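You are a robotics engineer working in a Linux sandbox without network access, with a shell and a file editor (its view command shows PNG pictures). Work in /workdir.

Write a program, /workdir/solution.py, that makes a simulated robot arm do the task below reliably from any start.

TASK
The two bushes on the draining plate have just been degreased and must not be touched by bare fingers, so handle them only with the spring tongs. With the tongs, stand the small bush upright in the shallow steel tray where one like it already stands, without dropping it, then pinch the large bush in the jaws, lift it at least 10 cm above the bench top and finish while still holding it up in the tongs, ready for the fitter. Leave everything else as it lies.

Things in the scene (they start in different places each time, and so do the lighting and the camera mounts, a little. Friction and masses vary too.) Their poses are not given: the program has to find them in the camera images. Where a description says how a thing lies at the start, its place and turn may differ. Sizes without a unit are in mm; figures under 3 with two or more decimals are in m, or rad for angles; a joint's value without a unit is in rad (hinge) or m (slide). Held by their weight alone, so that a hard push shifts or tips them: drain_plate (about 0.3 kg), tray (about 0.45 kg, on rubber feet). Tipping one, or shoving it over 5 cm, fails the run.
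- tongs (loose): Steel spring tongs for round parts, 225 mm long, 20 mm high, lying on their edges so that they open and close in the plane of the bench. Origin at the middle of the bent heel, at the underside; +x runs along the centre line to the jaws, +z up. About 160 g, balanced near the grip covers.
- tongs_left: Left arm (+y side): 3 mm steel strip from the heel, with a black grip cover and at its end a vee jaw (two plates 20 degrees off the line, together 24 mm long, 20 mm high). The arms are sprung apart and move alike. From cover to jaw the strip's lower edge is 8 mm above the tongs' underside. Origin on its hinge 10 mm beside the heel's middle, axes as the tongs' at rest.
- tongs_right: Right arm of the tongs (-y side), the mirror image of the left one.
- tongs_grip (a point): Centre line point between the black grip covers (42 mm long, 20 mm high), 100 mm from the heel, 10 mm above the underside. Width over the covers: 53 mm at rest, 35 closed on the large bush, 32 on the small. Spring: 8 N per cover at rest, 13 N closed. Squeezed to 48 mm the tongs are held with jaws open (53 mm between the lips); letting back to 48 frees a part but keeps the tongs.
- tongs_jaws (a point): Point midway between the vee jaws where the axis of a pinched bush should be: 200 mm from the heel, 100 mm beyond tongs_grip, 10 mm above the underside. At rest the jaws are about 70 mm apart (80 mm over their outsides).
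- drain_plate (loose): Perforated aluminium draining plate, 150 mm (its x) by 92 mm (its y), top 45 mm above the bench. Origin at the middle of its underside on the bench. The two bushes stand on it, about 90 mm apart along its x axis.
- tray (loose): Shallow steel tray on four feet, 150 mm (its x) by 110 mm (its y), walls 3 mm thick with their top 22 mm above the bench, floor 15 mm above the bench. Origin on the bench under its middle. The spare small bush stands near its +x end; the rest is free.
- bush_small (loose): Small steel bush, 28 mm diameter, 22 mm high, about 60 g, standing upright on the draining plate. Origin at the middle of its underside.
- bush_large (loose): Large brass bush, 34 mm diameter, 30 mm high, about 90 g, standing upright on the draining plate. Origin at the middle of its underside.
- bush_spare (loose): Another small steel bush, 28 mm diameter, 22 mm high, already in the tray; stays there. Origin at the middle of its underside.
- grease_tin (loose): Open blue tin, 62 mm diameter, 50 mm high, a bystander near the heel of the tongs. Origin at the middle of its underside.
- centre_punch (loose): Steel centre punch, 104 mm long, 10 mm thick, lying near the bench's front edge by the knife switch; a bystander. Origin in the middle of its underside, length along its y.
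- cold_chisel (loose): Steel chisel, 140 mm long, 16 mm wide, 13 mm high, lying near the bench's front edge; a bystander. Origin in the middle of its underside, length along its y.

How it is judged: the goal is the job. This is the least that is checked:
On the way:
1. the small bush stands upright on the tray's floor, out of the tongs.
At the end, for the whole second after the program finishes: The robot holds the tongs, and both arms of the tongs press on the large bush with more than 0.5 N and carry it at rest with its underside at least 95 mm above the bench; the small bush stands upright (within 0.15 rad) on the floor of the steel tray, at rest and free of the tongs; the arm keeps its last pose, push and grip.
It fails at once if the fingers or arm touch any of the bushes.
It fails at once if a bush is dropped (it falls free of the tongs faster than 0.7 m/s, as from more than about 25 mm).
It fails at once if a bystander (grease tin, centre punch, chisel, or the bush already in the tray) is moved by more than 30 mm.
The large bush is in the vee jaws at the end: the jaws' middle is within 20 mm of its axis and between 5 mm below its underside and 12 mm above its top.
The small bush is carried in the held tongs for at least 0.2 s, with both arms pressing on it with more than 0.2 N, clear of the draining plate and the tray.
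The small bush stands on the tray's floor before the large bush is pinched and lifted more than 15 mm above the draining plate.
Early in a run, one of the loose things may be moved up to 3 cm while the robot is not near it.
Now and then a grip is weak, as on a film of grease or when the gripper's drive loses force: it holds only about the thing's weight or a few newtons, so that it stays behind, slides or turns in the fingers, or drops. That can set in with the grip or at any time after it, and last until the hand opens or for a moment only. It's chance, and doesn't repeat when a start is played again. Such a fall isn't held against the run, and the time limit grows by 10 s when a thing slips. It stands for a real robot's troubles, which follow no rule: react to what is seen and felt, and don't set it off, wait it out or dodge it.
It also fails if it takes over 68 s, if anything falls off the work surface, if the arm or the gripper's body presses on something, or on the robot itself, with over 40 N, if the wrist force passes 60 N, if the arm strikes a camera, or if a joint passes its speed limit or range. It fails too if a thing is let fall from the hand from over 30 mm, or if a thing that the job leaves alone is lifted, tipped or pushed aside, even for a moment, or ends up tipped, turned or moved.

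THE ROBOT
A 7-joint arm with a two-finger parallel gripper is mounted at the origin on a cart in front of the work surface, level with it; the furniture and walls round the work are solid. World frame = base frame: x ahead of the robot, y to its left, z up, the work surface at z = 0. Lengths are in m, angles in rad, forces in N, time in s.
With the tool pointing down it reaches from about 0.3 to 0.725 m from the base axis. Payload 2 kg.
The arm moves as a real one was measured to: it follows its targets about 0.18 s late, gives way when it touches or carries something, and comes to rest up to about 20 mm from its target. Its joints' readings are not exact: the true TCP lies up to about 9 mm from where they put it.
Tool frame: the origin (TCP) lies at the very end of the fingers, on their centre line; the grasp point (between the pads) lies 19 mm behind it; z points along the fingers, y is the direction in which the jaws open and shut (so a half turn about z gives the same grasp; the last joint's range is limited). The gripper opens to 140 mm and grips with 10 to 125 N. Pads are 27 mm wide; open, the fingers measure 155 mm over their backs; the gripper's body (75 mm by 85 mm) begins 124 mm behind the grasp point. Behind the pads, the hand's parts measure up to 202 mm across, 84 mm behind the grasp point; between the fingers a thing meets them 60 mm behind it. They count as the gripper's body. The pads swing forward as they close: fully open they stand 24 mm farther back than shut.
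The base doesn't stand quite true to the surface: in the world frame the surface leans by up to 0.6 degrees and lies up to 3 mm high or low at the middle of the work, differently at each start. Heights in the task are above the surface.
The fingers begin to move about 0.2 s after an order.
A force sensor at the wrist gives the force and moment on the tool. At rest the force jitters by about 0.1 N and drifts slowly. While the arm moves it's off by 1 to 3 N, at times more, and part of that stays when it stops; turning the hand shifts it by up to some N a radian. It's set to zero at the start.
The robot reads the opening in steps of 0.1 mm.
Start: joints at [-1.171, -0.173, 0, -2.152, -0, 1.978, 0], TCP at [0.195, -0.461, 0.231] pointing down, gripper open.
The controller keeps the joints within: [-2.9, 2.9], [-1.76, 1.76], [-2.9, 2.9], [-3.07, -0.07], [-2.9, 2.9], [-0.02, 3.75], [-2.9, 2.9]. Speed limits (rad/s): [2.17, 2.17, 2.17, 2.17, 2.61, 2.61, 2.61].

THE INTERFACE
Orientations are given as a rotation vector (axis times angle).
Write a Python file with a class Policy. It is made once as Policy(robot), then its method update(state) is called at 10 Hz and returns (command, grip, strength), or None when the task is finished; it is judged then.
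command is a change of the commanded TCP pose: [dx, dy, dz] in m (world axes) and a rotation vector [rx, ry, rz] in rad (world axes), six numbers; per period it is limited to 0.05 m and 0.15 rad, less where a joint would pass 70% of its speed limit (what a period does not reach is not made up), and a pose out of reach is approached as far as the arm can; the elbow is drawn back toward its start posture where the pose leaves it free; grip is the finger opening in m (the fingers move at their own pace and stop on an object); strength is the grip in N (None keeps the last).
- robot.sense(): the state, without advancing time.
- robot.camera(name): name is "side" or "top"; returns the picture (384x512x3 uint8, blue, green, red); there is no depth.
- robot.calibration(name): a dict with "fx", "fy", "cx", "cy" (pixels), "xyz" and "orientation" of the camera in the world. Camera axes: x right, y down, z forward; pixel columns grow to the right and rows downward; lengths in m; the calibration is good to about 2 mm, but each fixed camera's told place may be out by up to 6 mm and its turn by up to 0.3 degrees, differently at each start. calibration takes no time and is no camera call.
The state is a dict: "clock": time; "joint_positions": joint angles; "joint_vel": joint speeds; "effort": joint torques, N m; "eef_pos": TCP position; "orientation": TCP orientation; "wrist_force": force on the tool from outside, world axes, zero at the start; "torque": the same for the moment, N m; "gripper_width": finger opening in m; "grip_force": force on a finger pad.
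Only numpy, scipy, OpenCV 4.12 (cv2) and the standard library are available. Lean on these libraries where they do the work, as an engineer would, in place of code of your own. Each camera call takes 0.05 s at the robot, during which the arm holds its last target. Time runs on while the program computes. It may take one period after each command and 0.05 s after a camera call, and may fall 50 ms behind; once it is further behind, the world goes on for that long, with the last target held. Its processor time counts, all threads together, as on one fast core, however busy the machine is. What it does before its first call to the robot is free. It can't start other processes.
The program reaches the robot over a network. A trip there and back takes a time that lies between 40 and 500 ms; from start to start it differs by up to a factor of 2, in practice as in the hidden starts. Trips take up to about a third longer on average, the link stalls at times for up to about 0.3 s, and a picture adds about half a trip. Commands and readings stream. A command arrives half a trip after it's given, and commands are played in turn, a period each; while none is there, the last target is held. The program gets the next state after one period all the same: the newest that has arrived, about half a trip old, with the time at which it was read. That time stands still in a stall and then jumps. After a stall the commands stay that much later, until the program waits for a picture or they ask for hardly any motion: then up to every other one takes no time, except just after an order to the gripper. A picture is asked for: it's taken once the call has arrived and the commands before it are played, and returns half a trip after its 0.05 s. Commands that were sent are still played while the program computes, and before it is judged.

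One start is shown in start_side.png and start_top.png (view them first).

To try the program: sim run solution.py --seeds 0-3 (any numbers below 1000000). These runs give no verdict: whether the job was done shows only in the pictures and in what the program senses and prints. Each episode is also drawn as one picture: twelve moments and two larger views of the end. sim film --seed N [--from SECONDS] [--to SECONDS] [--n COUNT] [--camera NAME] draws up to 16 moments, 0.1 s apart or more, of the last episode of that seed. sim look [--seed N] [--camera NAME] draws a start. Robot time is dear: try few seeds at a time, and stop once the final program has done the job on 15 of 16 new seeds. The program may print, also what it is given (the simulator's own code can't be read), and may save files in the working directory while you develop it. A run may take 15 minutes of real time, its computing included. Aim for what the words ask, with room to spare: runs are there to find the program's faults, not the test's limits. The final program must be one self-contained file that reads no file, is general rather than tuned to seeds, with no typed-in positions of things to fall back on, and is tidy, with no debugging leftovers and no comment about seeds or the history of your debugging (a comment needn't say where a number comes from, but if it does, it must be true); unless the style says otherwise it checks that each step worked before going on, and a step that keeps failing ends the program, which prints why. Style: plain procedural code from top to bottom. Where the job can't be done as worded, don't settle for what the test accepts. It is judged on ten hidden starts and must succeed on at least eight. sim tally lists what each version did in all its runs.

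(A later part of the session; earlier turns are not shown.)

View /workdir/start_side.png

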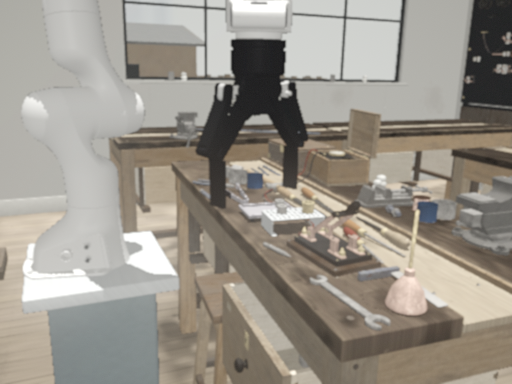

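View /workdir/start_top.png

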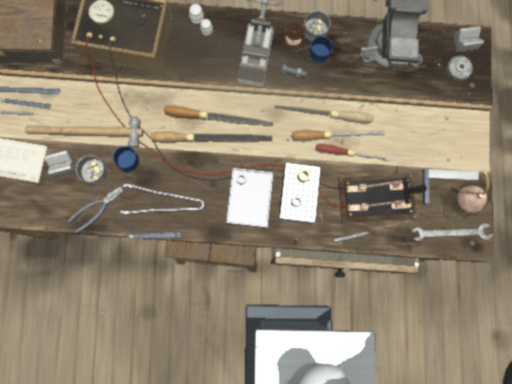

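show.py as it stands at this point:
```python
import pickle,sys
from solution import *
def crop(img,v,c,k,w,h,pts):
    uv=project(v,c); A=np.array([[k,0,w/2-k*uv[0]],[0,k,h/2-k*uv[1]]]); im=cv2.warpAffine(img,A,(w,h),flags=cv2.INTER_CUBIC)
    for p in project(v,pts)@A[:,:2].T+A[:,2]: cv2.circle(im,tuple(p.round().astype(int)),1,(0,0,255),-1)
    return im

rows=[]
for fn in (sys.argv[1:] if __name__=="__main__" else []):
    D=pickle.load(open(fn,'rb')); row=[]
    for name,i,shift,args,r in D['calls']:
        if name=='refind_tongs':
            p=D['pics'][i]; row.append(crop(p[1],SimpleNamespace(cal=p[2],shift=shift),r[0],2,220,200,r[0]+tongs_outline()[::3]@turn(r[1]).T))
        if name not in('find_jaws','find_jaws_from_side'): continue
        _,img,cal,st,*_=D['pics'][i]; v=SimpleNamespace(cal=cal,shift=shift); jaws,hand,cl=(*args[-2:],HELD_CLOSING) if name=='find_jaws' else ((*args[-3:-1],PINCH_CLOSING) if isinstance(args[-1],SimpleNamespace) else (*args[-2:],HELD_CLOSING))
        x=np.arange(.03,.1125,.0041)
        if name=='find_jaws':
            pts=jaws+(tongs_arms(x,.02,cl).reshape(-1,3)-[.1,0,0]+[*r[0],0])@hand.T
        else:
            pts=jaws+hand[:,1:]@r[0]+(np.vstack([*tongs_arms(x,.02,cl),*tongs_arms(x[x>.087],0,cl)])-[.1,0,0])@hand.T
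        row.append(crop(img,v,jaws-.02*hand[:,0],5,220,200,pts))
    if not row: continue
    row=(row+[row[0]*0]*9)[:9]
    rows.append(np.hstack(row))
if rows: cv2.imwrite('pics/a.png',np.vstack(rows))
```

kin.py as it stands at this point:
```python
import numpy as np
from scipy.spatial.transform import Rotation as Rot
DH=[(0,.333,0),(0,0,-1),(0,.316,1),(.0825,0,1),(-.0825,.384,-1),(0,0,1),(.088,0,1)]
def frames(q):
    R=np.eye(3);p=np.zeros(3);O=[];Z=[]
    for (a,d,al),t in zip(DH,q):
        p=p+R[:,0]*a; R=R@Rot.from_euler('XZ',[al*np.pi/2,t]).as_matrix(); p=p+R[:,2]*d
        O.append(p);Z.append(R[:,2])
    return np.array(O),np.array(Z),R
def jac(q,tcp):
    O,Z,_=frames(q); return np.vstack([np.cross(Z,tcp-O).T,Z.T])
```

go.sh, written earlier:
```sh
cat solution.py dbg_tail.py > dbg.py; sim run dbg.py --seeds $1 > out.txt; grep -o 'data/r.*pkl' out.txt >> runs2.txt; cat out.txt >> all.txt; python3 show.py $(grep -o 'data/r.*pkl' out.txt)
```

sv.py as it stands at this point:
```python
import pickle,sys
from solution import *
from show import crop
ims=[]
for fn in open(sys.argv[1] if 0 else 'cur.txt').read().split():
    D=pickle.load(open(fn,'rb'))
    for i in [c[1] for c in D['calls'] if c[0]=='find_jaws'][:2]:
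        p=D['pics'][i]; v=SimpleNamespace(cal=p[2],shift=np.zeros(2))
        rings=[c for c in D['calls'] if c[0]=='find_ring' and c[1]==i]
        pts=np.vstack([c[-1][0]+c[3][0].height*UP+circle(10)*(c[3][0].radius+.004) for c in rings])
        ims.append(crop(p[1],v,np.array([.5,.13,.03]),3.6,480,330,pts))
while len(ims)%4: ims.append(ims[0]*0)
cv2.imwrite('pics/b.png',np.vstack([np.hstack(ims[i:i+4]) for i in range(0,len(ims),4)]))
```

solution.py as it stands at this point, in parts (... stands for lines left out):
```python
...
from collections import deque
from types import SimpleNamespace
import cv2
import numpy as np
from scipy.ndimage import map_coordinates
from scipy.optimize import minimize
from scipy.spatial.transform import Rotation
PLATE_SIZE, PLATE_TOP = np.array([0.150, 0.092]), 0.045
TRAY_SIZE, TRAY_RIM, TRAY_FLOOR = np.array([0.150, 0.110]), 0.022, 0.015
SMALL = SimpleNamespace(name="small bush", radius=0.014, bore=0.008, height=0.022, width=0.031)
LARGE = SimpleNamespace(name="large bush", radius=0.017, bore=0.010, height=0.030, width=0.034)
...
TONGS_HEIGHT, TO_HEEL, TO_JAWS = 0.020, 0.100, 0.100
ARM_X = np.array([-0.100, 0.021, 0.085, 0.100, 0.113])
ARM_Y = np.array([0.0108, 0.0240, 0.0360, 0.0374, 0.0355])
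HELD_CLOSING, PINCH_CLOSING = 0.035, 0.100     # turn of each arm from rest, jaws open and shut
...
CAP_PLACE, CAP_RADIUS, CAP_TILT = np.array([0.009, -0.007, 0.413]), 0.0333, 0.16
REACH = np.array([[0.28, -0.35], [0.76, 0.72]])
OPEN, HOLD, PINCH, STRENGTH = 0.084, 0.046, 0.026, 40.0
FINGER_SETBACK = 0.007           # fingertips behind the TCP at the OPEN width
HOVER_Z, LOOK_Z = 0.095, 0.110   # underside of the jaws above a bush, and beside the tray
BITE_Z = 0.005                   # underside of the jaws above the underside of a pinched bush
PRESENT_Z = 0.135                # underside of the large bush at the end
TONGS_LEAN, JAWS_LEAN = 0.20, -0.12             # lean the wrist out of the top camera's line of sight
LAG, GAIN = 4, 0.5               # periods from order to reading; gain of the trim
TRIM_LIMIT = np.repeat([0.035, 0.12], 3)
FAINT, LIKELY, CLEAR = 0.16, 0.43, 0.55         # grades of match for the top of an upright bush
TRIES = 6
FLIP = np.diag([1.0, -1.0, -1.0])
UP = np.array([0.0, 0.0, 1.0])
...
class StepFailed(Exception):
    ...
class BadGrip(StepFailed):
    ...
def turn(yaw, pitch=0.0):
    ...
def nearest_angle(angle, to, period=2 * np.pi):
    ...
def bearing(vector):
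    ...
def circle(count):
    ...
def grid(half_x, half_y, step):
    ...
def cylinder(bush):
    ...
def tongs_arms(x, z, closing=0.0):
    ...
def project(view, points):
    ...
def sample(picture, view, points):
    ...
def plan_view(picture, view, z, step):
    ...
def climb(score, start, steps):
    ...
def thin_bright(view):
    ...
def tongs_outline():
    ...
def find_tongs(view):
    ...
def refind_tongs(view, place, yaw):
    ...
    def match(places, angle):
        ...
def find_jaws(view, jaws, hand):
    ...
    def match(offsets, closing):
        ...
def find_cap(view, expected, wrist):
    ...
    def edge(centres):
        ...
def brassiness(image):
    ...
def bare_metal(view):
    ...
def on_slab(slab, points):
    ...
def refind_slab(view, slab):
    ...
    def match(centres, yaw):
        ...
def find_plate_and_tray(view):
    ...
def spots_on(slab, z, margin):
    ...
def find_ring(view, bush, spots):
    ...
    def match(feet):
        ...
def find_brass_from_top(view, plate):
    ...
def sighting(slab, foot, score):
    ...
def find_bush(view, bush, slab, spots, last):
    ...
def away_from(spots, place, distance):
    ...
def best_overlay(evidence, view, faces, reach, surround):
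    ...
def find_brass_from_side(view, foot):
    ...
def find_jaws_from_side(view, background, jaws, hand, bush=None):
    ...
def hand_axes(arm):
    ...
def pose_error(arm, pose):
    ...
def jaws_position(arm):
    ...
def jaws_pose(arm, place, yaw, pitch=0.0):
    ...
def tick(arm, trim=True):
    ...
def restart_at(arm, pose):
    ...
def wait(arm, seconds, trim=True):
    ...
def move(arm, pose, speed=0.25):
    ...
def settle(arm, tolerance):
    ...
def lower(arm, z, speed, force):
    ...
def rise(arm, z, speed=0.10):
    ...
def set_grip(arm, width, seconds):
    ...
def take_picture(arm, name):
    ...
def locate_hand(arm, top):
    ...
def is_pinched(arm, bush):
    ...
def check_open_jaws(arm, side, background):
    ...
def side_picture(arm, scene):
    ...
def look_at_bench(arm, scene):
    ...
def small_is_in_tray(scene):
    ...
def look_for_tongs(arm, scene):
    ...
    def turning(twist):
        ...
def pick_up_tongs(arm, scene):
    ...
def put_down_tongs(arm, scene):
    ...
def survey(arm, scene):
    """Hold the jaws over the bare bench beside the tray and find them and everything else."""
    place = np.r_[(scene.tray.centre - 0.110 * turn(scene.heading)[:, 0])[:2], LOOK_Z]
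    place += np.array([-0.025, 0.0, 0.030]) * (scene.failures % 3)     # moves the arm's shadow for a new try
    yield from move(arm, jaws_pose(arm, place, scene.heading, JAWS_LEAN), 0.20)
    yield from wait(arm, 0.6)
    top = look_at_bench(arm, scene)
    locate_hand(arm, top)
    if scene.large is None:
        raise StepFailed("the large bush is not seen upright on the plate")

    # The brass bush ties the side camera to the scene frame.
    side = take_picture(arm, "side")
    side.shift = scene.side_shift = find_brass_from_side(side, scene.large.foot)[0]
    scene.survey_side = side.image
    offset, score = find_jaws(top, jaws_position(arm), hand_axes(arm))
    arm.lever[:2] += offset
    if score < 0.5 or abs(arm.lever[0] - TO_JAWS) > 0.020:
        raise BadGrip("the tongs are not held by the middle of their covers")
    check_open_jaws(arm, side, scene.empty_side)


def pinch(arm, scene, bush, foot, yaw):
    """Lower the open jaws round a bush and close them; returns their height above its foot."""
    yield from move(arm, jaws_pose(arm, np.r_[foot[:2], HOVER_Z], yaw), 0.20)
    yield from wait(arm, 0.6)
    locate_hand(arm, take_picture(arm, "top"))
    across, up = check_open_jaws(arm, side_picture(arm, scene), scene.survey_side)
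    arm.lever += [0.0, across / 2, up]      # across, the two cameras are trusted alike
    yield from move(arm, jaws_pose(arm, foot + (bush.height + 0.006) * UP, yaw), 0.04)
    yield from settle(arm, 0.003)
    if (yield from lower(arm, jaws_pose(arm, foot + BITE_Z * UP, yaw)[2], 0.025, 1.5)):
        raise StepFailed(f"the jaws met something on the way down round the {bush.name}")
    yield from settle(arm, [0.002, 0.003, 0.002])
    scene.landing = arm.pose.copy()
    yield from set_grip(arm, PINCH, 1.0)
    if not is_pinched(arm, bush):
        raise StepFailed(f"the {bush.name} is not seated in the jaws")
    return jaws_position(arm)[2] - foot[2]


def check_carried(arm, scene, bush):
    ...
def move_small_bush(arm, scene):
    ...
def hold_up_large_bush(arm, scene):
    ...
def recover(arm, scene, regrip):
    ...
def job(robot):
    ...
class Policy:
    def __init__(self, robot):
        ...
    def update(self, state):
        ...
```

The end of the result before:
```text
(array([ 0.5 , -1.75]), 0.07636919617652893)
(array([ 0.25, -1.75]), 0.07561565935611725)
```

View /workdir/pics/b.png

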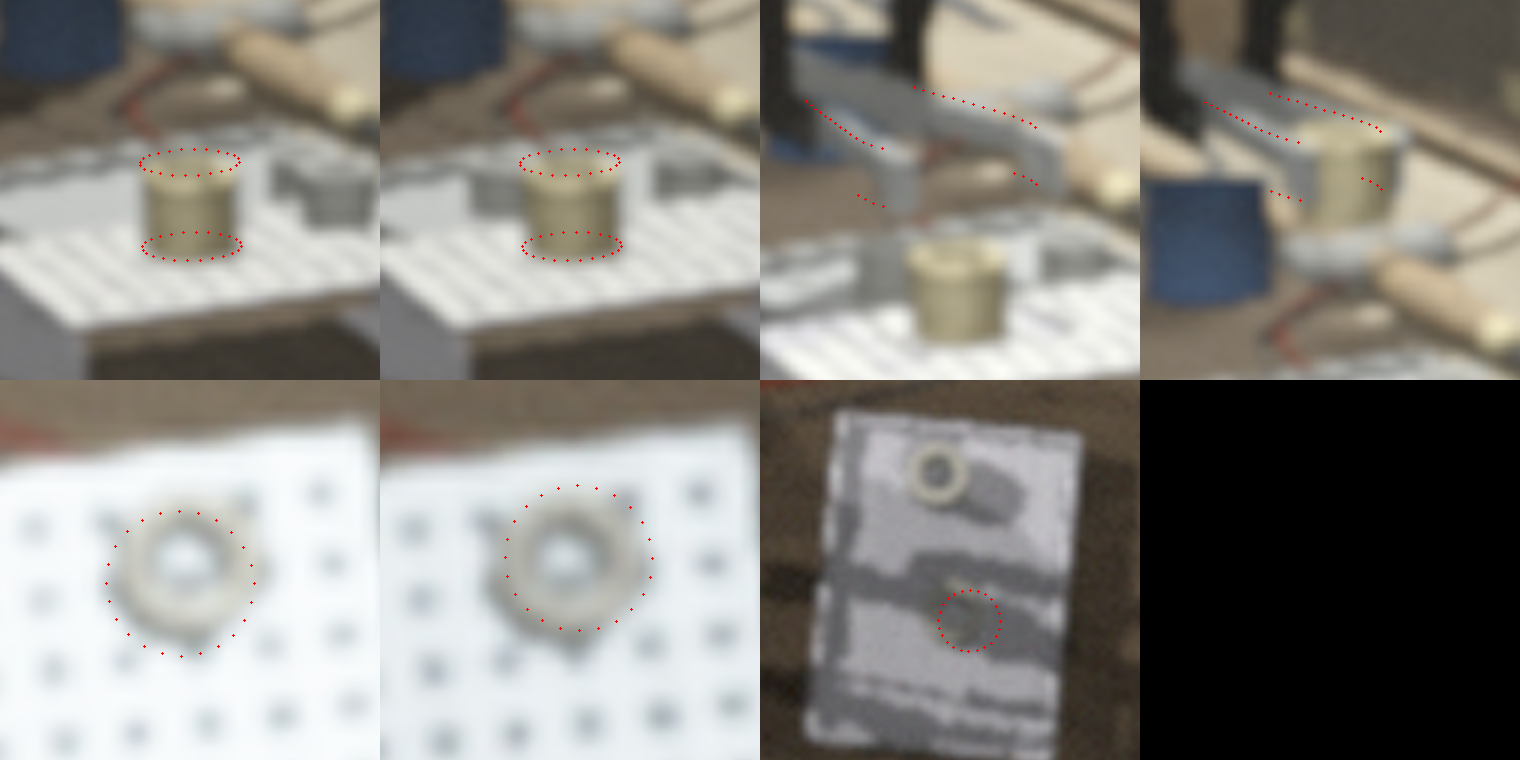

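```bash
cd /workdir; cat > t15.py <<'E'
import pickle,sys
from solution import *
from show import crop
from kin import jac
np.set_printoptions(precision=1,suppress=True,linewidth=220)
ims=[]
for fn in open('runs2.txt').read().split()[-14:]:
    D=pickle.load(open(fn,'rb')); row=[]
    for name,i,shift,args,r in D['calls']:
        p=D['pics'][i]; st=p[3]; v=SimpleNamespace(cal=p[2],shift=shift); H=Rotation.from_rotvec(st['orientation']).as_matrix()@FLIP
        if name=='find_cap':
            sh=p[4]-r+args[0]; cap=r; W=args[1]; tw=jac(st['joint_positions'],st['eef_pos'])@st['joint_vel']
            row.append('%4.1f s%s w%s v%s'%(st['clock'],sh[:2]*1e3,tw[3:5]*1e3,tw[:2]*1e3))
        if name=='find_jaws':
            row[-1]+=' L%.1f'%(p[5][0]*1e3+r[0][0]*1e3)
            if fn[-8:-4] in('0069','7126','8251'):
                j,H=args[-2:]
                ims+= [crop(p[1],v,j,7,330,330,j+(tongs_arms(np.arange(.053,.1135,.004),.02,.035).reshape(-1,3)-[.1,0,0]+[*r[0],0])@H.T),crop(p[1],v,cap,7,330,330,cap+circle(30)@(W@turn(0,CAP_TILT)).T*CAP_RADIUS)]
    print(fn); print('   '+'\n   '.join(row[1:5]))
cv2.imwrite('pics/b.png',np.vstack([np.hstack(ims[i:i+4]) for i in(0,4,8)]))
E
python3 t15.py
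```

View /workdir/pics/b.png

```text
data/r17553815.pkl
   13.0 s[ 6. -0.] w[-38.7 -19.5] v[ 12.2 -23.5] L98.0
   15.8 s[8.5 0.7] w[-3.  -2.8] v[  3.7 -11.6]
   33.6 s[7.2 1. ] w[-41.1 -13. ] v[13.8 -0.7]
   41.4 s[ 6.5 -1.3] w[-45.9  -0.4] v[ 11.7 -37.5] L96.1
data/r17509045.pkl
   16.7 s[14.7  0.7] w[-0.9  5.4] v[1.5 5.5] L97.2
   19.5 s[12.  -4.3] w[ 12.5 -11.2] v[  3.5 -10.3]
   34.5 s[15.2  1. ] w[-9.2 -2.6] v[ 3.1 -1.5] L97.2
   37.3 s[13.  -3.3] w[  2.8 -15.4] v[ 4.5 -9.6]
data/r17533880.pkl
   14.0 s[13.7 -4. ] w[-31.8 -24.5] v[15.9  0.1] L102.2
   17.0 s[15.  -6.8] w[-4.  1.] v[ 1.  -9.8]
   32.5 s[13.5 -5.8] w[-33.   7.] v[  3.1 -14.2] L101.2
   35.4 s[14.2 -8. ] w[  8.7 -17.7] v[ 7.9 -8.9]
data/r17498251.pkl
   12.7 s[ 3.7 -3.7] w[ 1.2 -0.9] v[-8.6 13.5] L109.1
   15.3 s[ 4.2 -3. ] w[-0.6 -4. ] v[  3.9 -14. ]
   30.1 s[ 4.2 -3.8] w[  7.1 -13.3] v[4.5 6. ] L105.9
   32.9 s[ 2.  -4.8] w[  9.  -12.5] v[  5.3 -16.5]
data/r17635683.pkl
   13.2 s[ 8.2 -9. ] w[-35.6 -24.9] v[ 0.9 -0.4] L102.2
   16.1 s[ 9.5 -8.8] w[-9.2 -6.8] v[  4.4 -14.9]
   30.6 s[  9.7 -10.3] w[ 1.8 -7.4] v[1.9 5.4] L105.1
   33.1 s[  7.7 -10.3] w[  6.8 -18.5] v[  9.3 -11.4]
data/r17655357.pkl
   13.5 s[11.  -2.5] w[-23.9  11.6] v[ -9.6 -10.6] L101.6
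   16.4 s[10.5 -4.5] w[-7.  -5.5] v[ 3.7 -9.7]
   31.2 s[12.7 -1.8] w[ -0.9 -12.3] v[5.1 1.6] L103.9
   33.9 s[ 9.  -7.5] w[ 10.3 -14.8] v[  4.6 -13.7]
data/r17917126.pkl
   13.0 s[ 6.  -0.3] w[-39.1 -16.1] v[ 13.2 -26.8] L98.5
   15.9 s[8.5 0.5] w[-5.1 -0.2] v[  3.1 -13.1]
   30.4 s[6.7 1. ] w[  1.2 -12.5] v[3.8 4.5] L104.0
   33.3 s[ 7.  -0.5] w[  5.9 -13.5] v[  5.2 -14.1]
data/r17960447.pkl
   13.0 s[14.2  3. ] w[-7.6 -7.5] v[5.1 2. ] L101.9
   16.0 s[13.2 -3.3] w[  9.6 -13.1] v[  7.  -18.2]
   31.0 s[14.7  2.2] w[ -1.2 -12.1] v[1.9 6.7] L103.9
   33.6 s[14.  -0.8] w[ 2.4 -7.5] v[ 4.3 -9.3]
data/r17942650.pkl
   18.2 s[-1.  -7.8] w[15.1 49.2] v[-4.2  2.8] L106.2
   21.1 s[ 1.5 -3.3] w[0.9 0.1] v[ 1.9 -7.6]
   35.7 s[-1.5 -6. ] w[-10.3  -1.9] v[-0.2  1.3] L105.9
   38.5 s[-0.8 -4.5] w[  7.8 -15.8] v[  8.4 -10.7]
data/r17980069.pkl
   15.7 s[  6.5 -13.5] w[17.6 13.2] v[1.4 6.3] L104.4
   18.4 s[  6.3 -12.5] w[  7.8 -10.2] v[  7.8 -13.7]
   33.7 s[  6.5 -14.3] w[-67.4  40.6] v[  5.2 -35.9] L99.1
   36.5 s[  8.  -12.3] w[ 1.9 -1.4] v[  3.7 -14.2]
data/r18020267.pkl
   
data/r18106104.pkl
   16.7 s[14.2  1.7] w[14.2 22.3] v[0.6 3.8] L101.2
   19.5 s[11.7 -1. ] w[12.7 -6.7] v[  2.1 -15.2]
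   35.2 s[14.2  2.2] w[-13.6   0.6] v[ 4.7 -4.8] L99.6
   38.0 s[13.   0.5] w[  5.9 -18.7] v[ 7.6 -6.9]
data/r18102509.pkl
   13.0 s[ 9.2 -3.3] w[-2.  -4.7] v[-3.1  5.5] L107.8
   15.8 s[ 7. -4.] w[  6.2 -12.6] v[  8.7 -22.6]
   30.7 s[ 9.7 -2.8] w[  3.3 -14.4] v[3.6 7.5] L106.2
   33.6 s[ 8.5 -2.8] w[  3.9 -11.1] v[  4.2 -12.3]
data/r18117150.pkl
   13.2 s[13.  -0.3] w[-13.4  -7.2] v[ 15.9 -10. ] L101.7
   16.3 s[12.5 -0. ] w[-9.3 -6.5] v[  3.6 -14.3]
   31.6 s[12.2  0.5] w[ -2. -11.] v[3.1 4.3] L105.1
   34.4 s[11. -1.] w[  6.5 -11.4] v[  4.7 -12. ]
```

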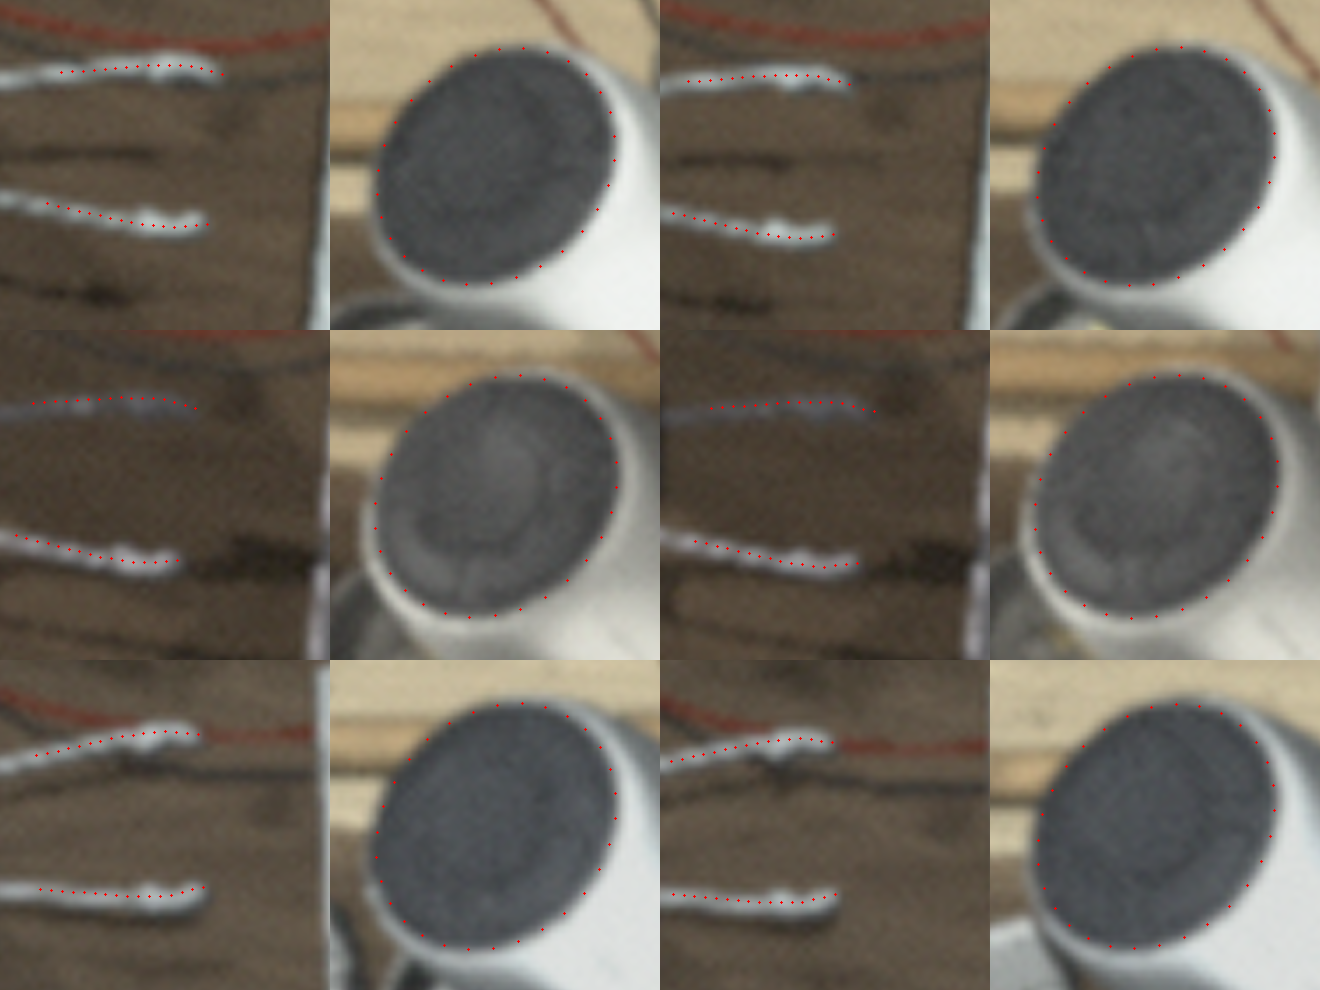

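```bash
cd /workdir; python3 - <<'E'
s=open('solution.py').read()
def between(a,b,new):
    global s
    i=s.index(a); j=s.index(b,i); s=s[:i]+new+s[j:]
between("    if scene.large is None:\n        raise StepFailed(\"the large bush is not seen","def pinch(",'''    offset, score = find_jaws(top, jaws_position(arm), hand_axes(arm))
    arm.lever[:2] += offset
    if score < 0.5 or abs(arm.lever[0] - TO_JAWS) > 0.020:
        raise BadGrip("the tongs are not held by the middle of their covers")
    if scene.large is None:
        raise StepFailed("the large bush is not seen upright on the plate")

    # The brass bush ties the side camera to the scene frame.
    side = take_picture(arm, "side")
    side.shift = scene.side_shift = find_brass_from_side(side, scene.large.foot)[0]
    scene.survey_side = side.image
    check_open_jaws(arm, side, scene.empty_side)


''')
open('solution.py','w').write(s)
E
sh go.sh 33,10,25,37-41; grep -v -E "set_grip|lower.*False|drawn" out.txt
```

View /workdir/pics/a.png

```text
seed 33: ran (42.99 s, 0.86 s of it while the program computed)
  peaks (forces smoothed over 0.04 s; joint_speed as a share of its limit): {'wrist_N': 6.5, 'joint_speed': 0.38}
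  printed:
      0.1 look large[525.9  35.2] 0.82 small[470.2  18.4] 0.85 spare[520.8 152.1] 0.87
      2.7 find_tongs [509.9 353.5   0. ] 3.60
      5.6 refind_tongs [1.4 1.1 0. ] dyaw 0.020 sc 0.13
      9.4 lower 2.1s True jaws [508.  352.3  -5.3] w84.0 f1.8 dF [ 0.6 -0.3  3.7]
      14.2 look large[526.1  34.9] 0.85 small[470.4  18.4] 0.78 spare[521.6 152.3] 0.86
      14.2 find_jaws [ 6.  -2.4] 0.96 lever[100.    0.    1.3]
      14.5 find_jaws_from_side [-0.2 -3.9] 0.57
      16.9 find_jaws_from_side [ 3.7 -3.4] 0.93
      carried [ 5.5 -2.4] [0.89, 0.35, 0.34, 0.19]
      27.4 lower 1.9s True jaws [455.3 150.   18.3] w30.9 f40.8 dF [ 0.  -0.4  2.1]
      31.3 look large[525.8  35.4] 0.85 spare[521.6 152.3] 0.86 placed[456.9 147.9] 0.98
      31.3 find_jaws [1.3 0.1] 0.96 lever[106.   -0.6  -2.1]
      31.6 find_jaws_from_side [-1.6  0.9] 0.61
      34.0 find_jaws_from_side [-2.3  0.2] 0.79
      carried [ 5.5 -0.5] [0.75, 0.3, 0.15, 0.27]
      carried [ 4.7 -1.8] [0.76, 0.34, 0.14, 0.25]
    Done: the small bush is in the tray and the large one is held up.
    data/r18371128.pkl
    END w33.8 f39.5
seed 10: ran (44.88 s, 0.81 s of it while the program computed)
  peaks (forces smoothed over 0.04 s; joint_speed as a share of its limit): {'wrist_N': 7.4, 'joint_speed': 0.45}
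  printed:
      0.1 look large[559.2  17.4] 0.95 small[479.2  43.6] 0.65 spare[510.6 198.3] 0.56
      2.8 find_tongs [530.1 371.8   0. ] 2.13
      5.5 refind_tongs [  6.7 -20.2   0. ] dyaw 0.005 sc 0.23
      9.0 lower 1.9s True jaws [537.2 352.3  -2.4] w84.0 f3.1 dF [-0.4  2.2  6.1]
      15.2 look large[559.   17.3] 0.94 small[479.1  43.4] 0.70 spare[510.7 198.5] 0.64
      15.2 find_jaws [-4.5 -1.4] 0.95 lever[100.    0.1  -1. ]
      15.6 find_jaws_from_side [-2.6  1. ] 0.68
      18.2 find_jaws_from_side [-0.8  2.1] 0.79
      carried [ 0.8 -2.8] [0.88, 0.41, 0.34, 0.22]
      29.3 lower 1.7s True jaws [442.6 211.4  21. ] w30.1 f39.7 dF [ 0.1 -0.2  1.6]
      33.3 look large[559.   17.3] 0.93 spare[510.7 198.5] 0.64 placed[440.6 210.5] 0.58
      33.3 find_jaws [1.4 0.2] 0.95 lever[95.5 -1.7  1.1]
      33.6 find_jaws_from_side [-1.9 -3. ] 0.64
      36.4 find_jaws_from_side [-2.4 -1.2] 0.84
      carried [ 4.2 -2.5] [0.75, 0.41, 0.2, 0.25]
      carried [ 4.2 -3.1] [0.76, 0.41, 0.21, 0.24]
    Done: the small bush is in the tray and the large one is held up.
    data/r18345375.pkl
    END w33.1 f40.1
seed 25: ran (46.67 s, 1.0 s of it while the program computed)
  peaks (forces smoothed over 0.04 s; joint_speed as a share of its limit): {'wrist_N': 6.69, 'joint_speed': 0.56}
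  printed:
      0.1 look large[438.3  24.2] 0.90 small[510.1  33. ] 0.77 spare[510.4 177.2] 0.77
      2.6 find_tongs [474.6 386.9   0. ] 1.26
      6.5 refind_tongs [ 15.6 -13.3   0. ] dyaw -0.002 sc 0.22
      10.2 lower 2.0s True jaws [488.6 372.6  -4.1] w84.0 f3.3 dF [-2.3  1.5  6. ]
      16.5 look large[438.8  24. ] 0.91 small[511.1  33.3] 0.73 spare[510.1 177.5] 0.90
      16.5 find_jaws [-2.4  0.9] 0.96 lever[100.    0.   -1.9]
      16.9 find_jaws_from_side [-0.7 -6.3] 0.64
      19.5 find_jaws_from_side [-2.6 -3.2] 0.76
      carried [ 1.7 -2.5] [0.91, 0.36, 0.19, 0.14]
      30.6 lower 1.7s True jaws [440.1 183.7  19.3] w30.0 f39.4 dF [-0.   0.3  1.7]
      34.7 find_ring small bush [502.4  57.3  45. ] 0.30
      34.7 look large[440.1  23.9] 0.83 spare[510.1 177.5] 0.90 placed[440.1 179.6] 0.85
      34.7 find_jaws [-2.   1.4] 0.96 lever[97.6 -0.3 -5.1]
      35.0 find_jaws_from_side [ 0.5 -3.3] 0.63
      37.7 find_jaws_from_side [0.8 1.3] 0.80
      carried [-0.8 -1.9] [0.73, 0.32, 0.09, 0.3]
      carried [-2.4 -2.4] [0.73, 0.32, 0.08, 0.29]
    Done: the small bush is in the tray and the large one is held up.
    data/r18356120.pkl
    END w33.1 f40.4
seed 37: ran (42.77 s, 0.97 s of it while the program computed)
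  peaks (forces smoothed over 0.04 s; joint_speed as a share of its limit): {'wrist_N': 9.08, 'joint_speed': 0.49}
  printed:
      0.1 look large[436.1  52.7] 0.85 small[498.8  39.5] 0.55 spare[544.8 170.9] 0.58
      2.7 find_tongs [486.7 405.8   0. ] 4.78
      5.5 refind_tongs [-21.4 -12.3   0. ] dyaw 0.006 sc 0.25
      9.3 lower 2.1s True jaws [463.6 392.1  -6.7] w84.0 f3.0 dF [ 2.9 -3.7  6.1]
      13.1 look large[436.   52.3] 0.85 small[498.3  39.2] 0.57 spare[544.5 171. ] 0.61
      13.1 find_jaws [ 3.4 -0.3] 0.96 lever[100.    0.   -0.5]
      13.4 find_jaws_from_side [-0.9 -6.4] 0.76
      15.9 find_jaws_from_side [ 0.9 -5.6] 0.80
      carried [ 2.9 -3.6] [0.85, 0.44, 0.56, 0.45]
      27.1 lower 1.9s True jaws [478.3 201.9  18.1] w30.7 f40.4 dF [0.7 0.5 1.2]
      31.0 look large[436.   52.7] 0.85 spare[544.5 171. ] 0.61 placed[474.6 195.2] 0.64
      31.0 find_jaws [-1.5  1.3] 0.95 lever[103.4   0.1  -6.1]
      31.4 find_jaws_from_side [-0.8 -0.8] 0.74
      33.9 find_jaws_from_side [ 1.4 -0.8] 0.78
      carried [-0.6 -5.4] [0.7, 0.37, 0.2, 0.37]
      carried [ 0.2 -5.5] [0.7, 0.39, 0.15, 0.36]
    Done: the small bush is in the tray and the large one is held up.
    data/r18342084.pkl
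    END w33.7 f39.3
seed 38: ran (50.64 s, 0.97 s of it while the program computed)
  peaks (forces smoothed over 0.04 s; joint_speed as a share of its limit): {'wrist_N': 6.22, 'joint_speed': 0.56}
  printed:
      0.1 look large[549.7  49.5] 0.72 small[491.4  28.7] 0.65 spare[568.2 157.9] 0.65
      2.8 find_tongs [522.2 344.5   0. ] 0.88
    At 6.1 s: the tongs are not under the hand.
      8.9 find_tongs [522.5 344.8   0. ] 0.88
      11.7 refind_tongs [-2.2 -3.5  0. ] dyaw 0.012 sc 0.13
      15.5 lower 2.1s True jaws [517.9 339.5  -3.9] w84.0 f2.2 dF [-2.1  1.4  4.9]
      21.6 look large[549.5  49.8] 0.73 small[486.8  29.9] 0.64 spare[568.  158.2] 0.69
      21.6 find_jaws [ 1.1 -0.2] 0.92 lever[100.    0.1  -2.8]
      21.9 find_jaws_from_side [ 1.4 -4.9] 0.72
      24.4 find_jaws_from_side [ 0.1 -4.2] 0.63
      carried [ 3.8 -4.3] [0.9, 0.49, 0.34, 0.25]
      35.3 lower 1.8s True jaws [499.  174.8  19. ] w30.2 f39.7 dF [0.  0.1 1.2]
      39.3 look large[549.5  50. ] 0.73 spare[568.  158.2] 0.69 placed[500.  175.1] 0.68
      39.3 find_jaws [-1.5  0.1] 0.97 lever[101.1  -0.1  -7. ]
      39.5 find_jaws_from_side [ 0.8 -0.9] 0.77
      41.9 find_jaws_from_side [ 0. -0.] 0.71
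      carried [ 4.1 -2.5] [0.86, 0.34, 0.05, 0.13]
      carried [ 3.3 -3.2] [0.88, 0.34, 0.05, 0.1]
    Done: the small bush is in the tray and the large one is held up.
    data/r18480452.pkl
    END w33.3 f39.6
seed 39: ran (43.11 s, 1.09 s of it while the program computed)
  peaks (forces smoothed over 0.04 s; joint_speed as a share of its limit): {'wrist_N': 8.87, 'joint_speed': 0.44}
  printed:
      0.1 look large[485.7  84.5] 0.64 small[557.9  72.3] 0.58 spare[570.5 212.5] 0.67
      3.0 find_tongs [501.5 403.7   0. ] 4.82
      5.7 refind_tongs [  0.9 -29.2   0. ] dyaw 0.008 sc 0.31
      9.4 lower 1.9s True jaws [500.5 372.7  -0.8] w84.0 f3.5 dF [ 1.7 -2.4  6.9]
      13.2 look large[485.6  84.8] 0.70 small[557.9  72.8] 0.60 spare[570.4 212.1] 0.74
      13.2 find_jaws [7.2 0.8] 0.96 lever[100.   0.  -0.]
      13.6 find_jaws_from_side [ 3.4 -1.9] 0.55
      15.9 find_jaws_from_side [ 1.5 -0.1] 0.56
      carried [ 3.  -1.7] [0.75, 0.38, 0.28, 0.11]
      27.4 lower 1.8s True jaws [498.6 199.3  19.6] w30.7 f40.2 dF [-0.2 -0.4  1.1]
      31.4 find_ring small bush [494.4 199.1  15. ] 0.43
      31.4 find_ring small bush [494.1 198.4  15. ] 0.43
      31.4 look large[485.6  85.7] 0.70 spare[570.4 212.1] 0.74 placed[498.7 200.4] 0.55
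      31.4 find_jaws [ 0.7 -1.2] 0.96 lever[107.2   1.6  -0.1]
      31.7 find_jaws_from_side [ 5.9 -2.1] 0.56
      34.1 find_jaws_from_side [ 3.8 -0.3] 0.58
      carried [ 3.  -2.4] [0.55, 0.42, 0.46, 0.49]
      carried [ 3.8 -2.4] [0.56, 0.41, 0.46, 0.49]
    Done: the small bush is in the tray and the large one is held up.
    data/r18467812.pkl
    END w33.6 f39.2
seed 40: ran (44.77 s, 0.82 s of it while the program computed)
  peaks (forces smoothed over 0.04 s; joint_speed as a share of its limit): {'wrist_N': 8.5, 'joint_speed': 0.47}
  printed:
      0.1 look large[437.2  48.4] 0.76 small[505.2  37.9] 0.70 spare[524.3 202.7] 0.81
      2.8 find_tongs [521.7 374.5   0. ] 2.06
      5.5 refind_tongs [ 1.7 21.3  0. ] dyaw -0.002 sc 0.16
      9.4 lower 2.0s True jaws [525.3 397.9  -3.9] w84.0 f2.9 dF [-0.6  3.8  6.2]
      15.6 look large[437.1  48.8] 0.79 small[505.   37.7] 0.74 spare[524.1 202.4] 0.82
      15.6 find_jaws [-4.2 -3.5] 0.94 lever[100.    0.1  -1.8]
      16.0 find_jaws_from_side [ -2.4 -10.3] 0.66
      18.6 find_jaws_from_side [ 2.2 -6.6] 0.78
      carried [ 3.6 -4.7] [0.9, 0.38, 0.54, 0.54]
      29.2 lower 1.7s True jaws [454.7 186.6  19.6] w30.0 f39.4 dF [ 0.4 -0.2  1.6]
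      33.1 look large[437.4  48.4] 0.77 spare[524.1 202.4] 0.82 placed[456.7 183. ] 0.76
      33.1 find_jaws [0.1 0.7] 0.95 lever[95.8 -2.4 -8.4]
      33.4 find_jaws_from_side [-1.8 -1.4] 0.58
      35.9 find_jaws_from_side [ 3.  -0.3] 0.83
      carried [ 2.1 -5.1] [0.75, 0.43, 0.24, 0.3]
      carried [ 2.2 -5.1] [0.75, 0.45, 0.23, 0.31]
    Done: the small bush is in the tray and the large one is held up.
    data/r18497065.pkl
    END w33.1 f40.5
seed 41: ran (41.62 s, 0.72 s of it while the program computed)
  peaks (forces smoothed over 0.04 s; joint_speed as a share of its limit): {'wrist_N': 7.86, 'joint_speed': 0.58}
  printed:
      0.1 look large[504.2  28.4] 0.88 small[426.3  17.1] 0.65 spare[503.1 174.6] 0.77
      2.6 find_tongs [549.6 353.2   0. ] 4.53
      5.4 refind_tongs [0.2 0.2 0. ] dyaw -0.006 sc 0.18
      9.0 lower 2.0s True jaws [547.6 352.5  -2.8] w84.0 f3.1 dF [ 1.6 -1.7  6.7]
      13.2 look large[504.1  28.4] 0.90 small[426.   17.8] 0.65 spare[502.9 174.6] 0.78
      13.2 find_jaws [4.8 1.7] 0.97 lever[100.    0.1   0.4]
      13.5 find_jaws_from_side [-1.1 -6.8] 0.65
      15.9 find_jaws_from_side [ 2.4 -3. ] 0.91
      carried [ 3.9 -2.6] [0.85, 0.34, 0.2, 0.01]
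      26.3 lower 1.8s True jaws [436.7 157.1  18.2] w30.9 f40.6 dF [ 0.4 -0.6  2. ]
      30.2 look large[504.4  28.4] 0.90 spare[502.9 174.6] 0.78 placed[432.5 155.9] 0.68
      30.2 find_jaws [ 0.6 -1. ] 0.95 lever[104.8   2.9  -2.6]
      30.5 find_jaws_from_side [-1.1 -4.5] 0.64
      33.0 find_jaws_from_side [-1.5 -1.2] 0.76
      carried [ 5.4 -1.9] [0.74, 0.26, 0.09, 0.27]
      carried [ 4.7 -2.5] [0.75, 0.28, 0.07, 0.24]
    Done: the small bush is in the tray and the large one is held up.
    data/r18494799.pkl
    END w33.8 f39.2
8 run
```

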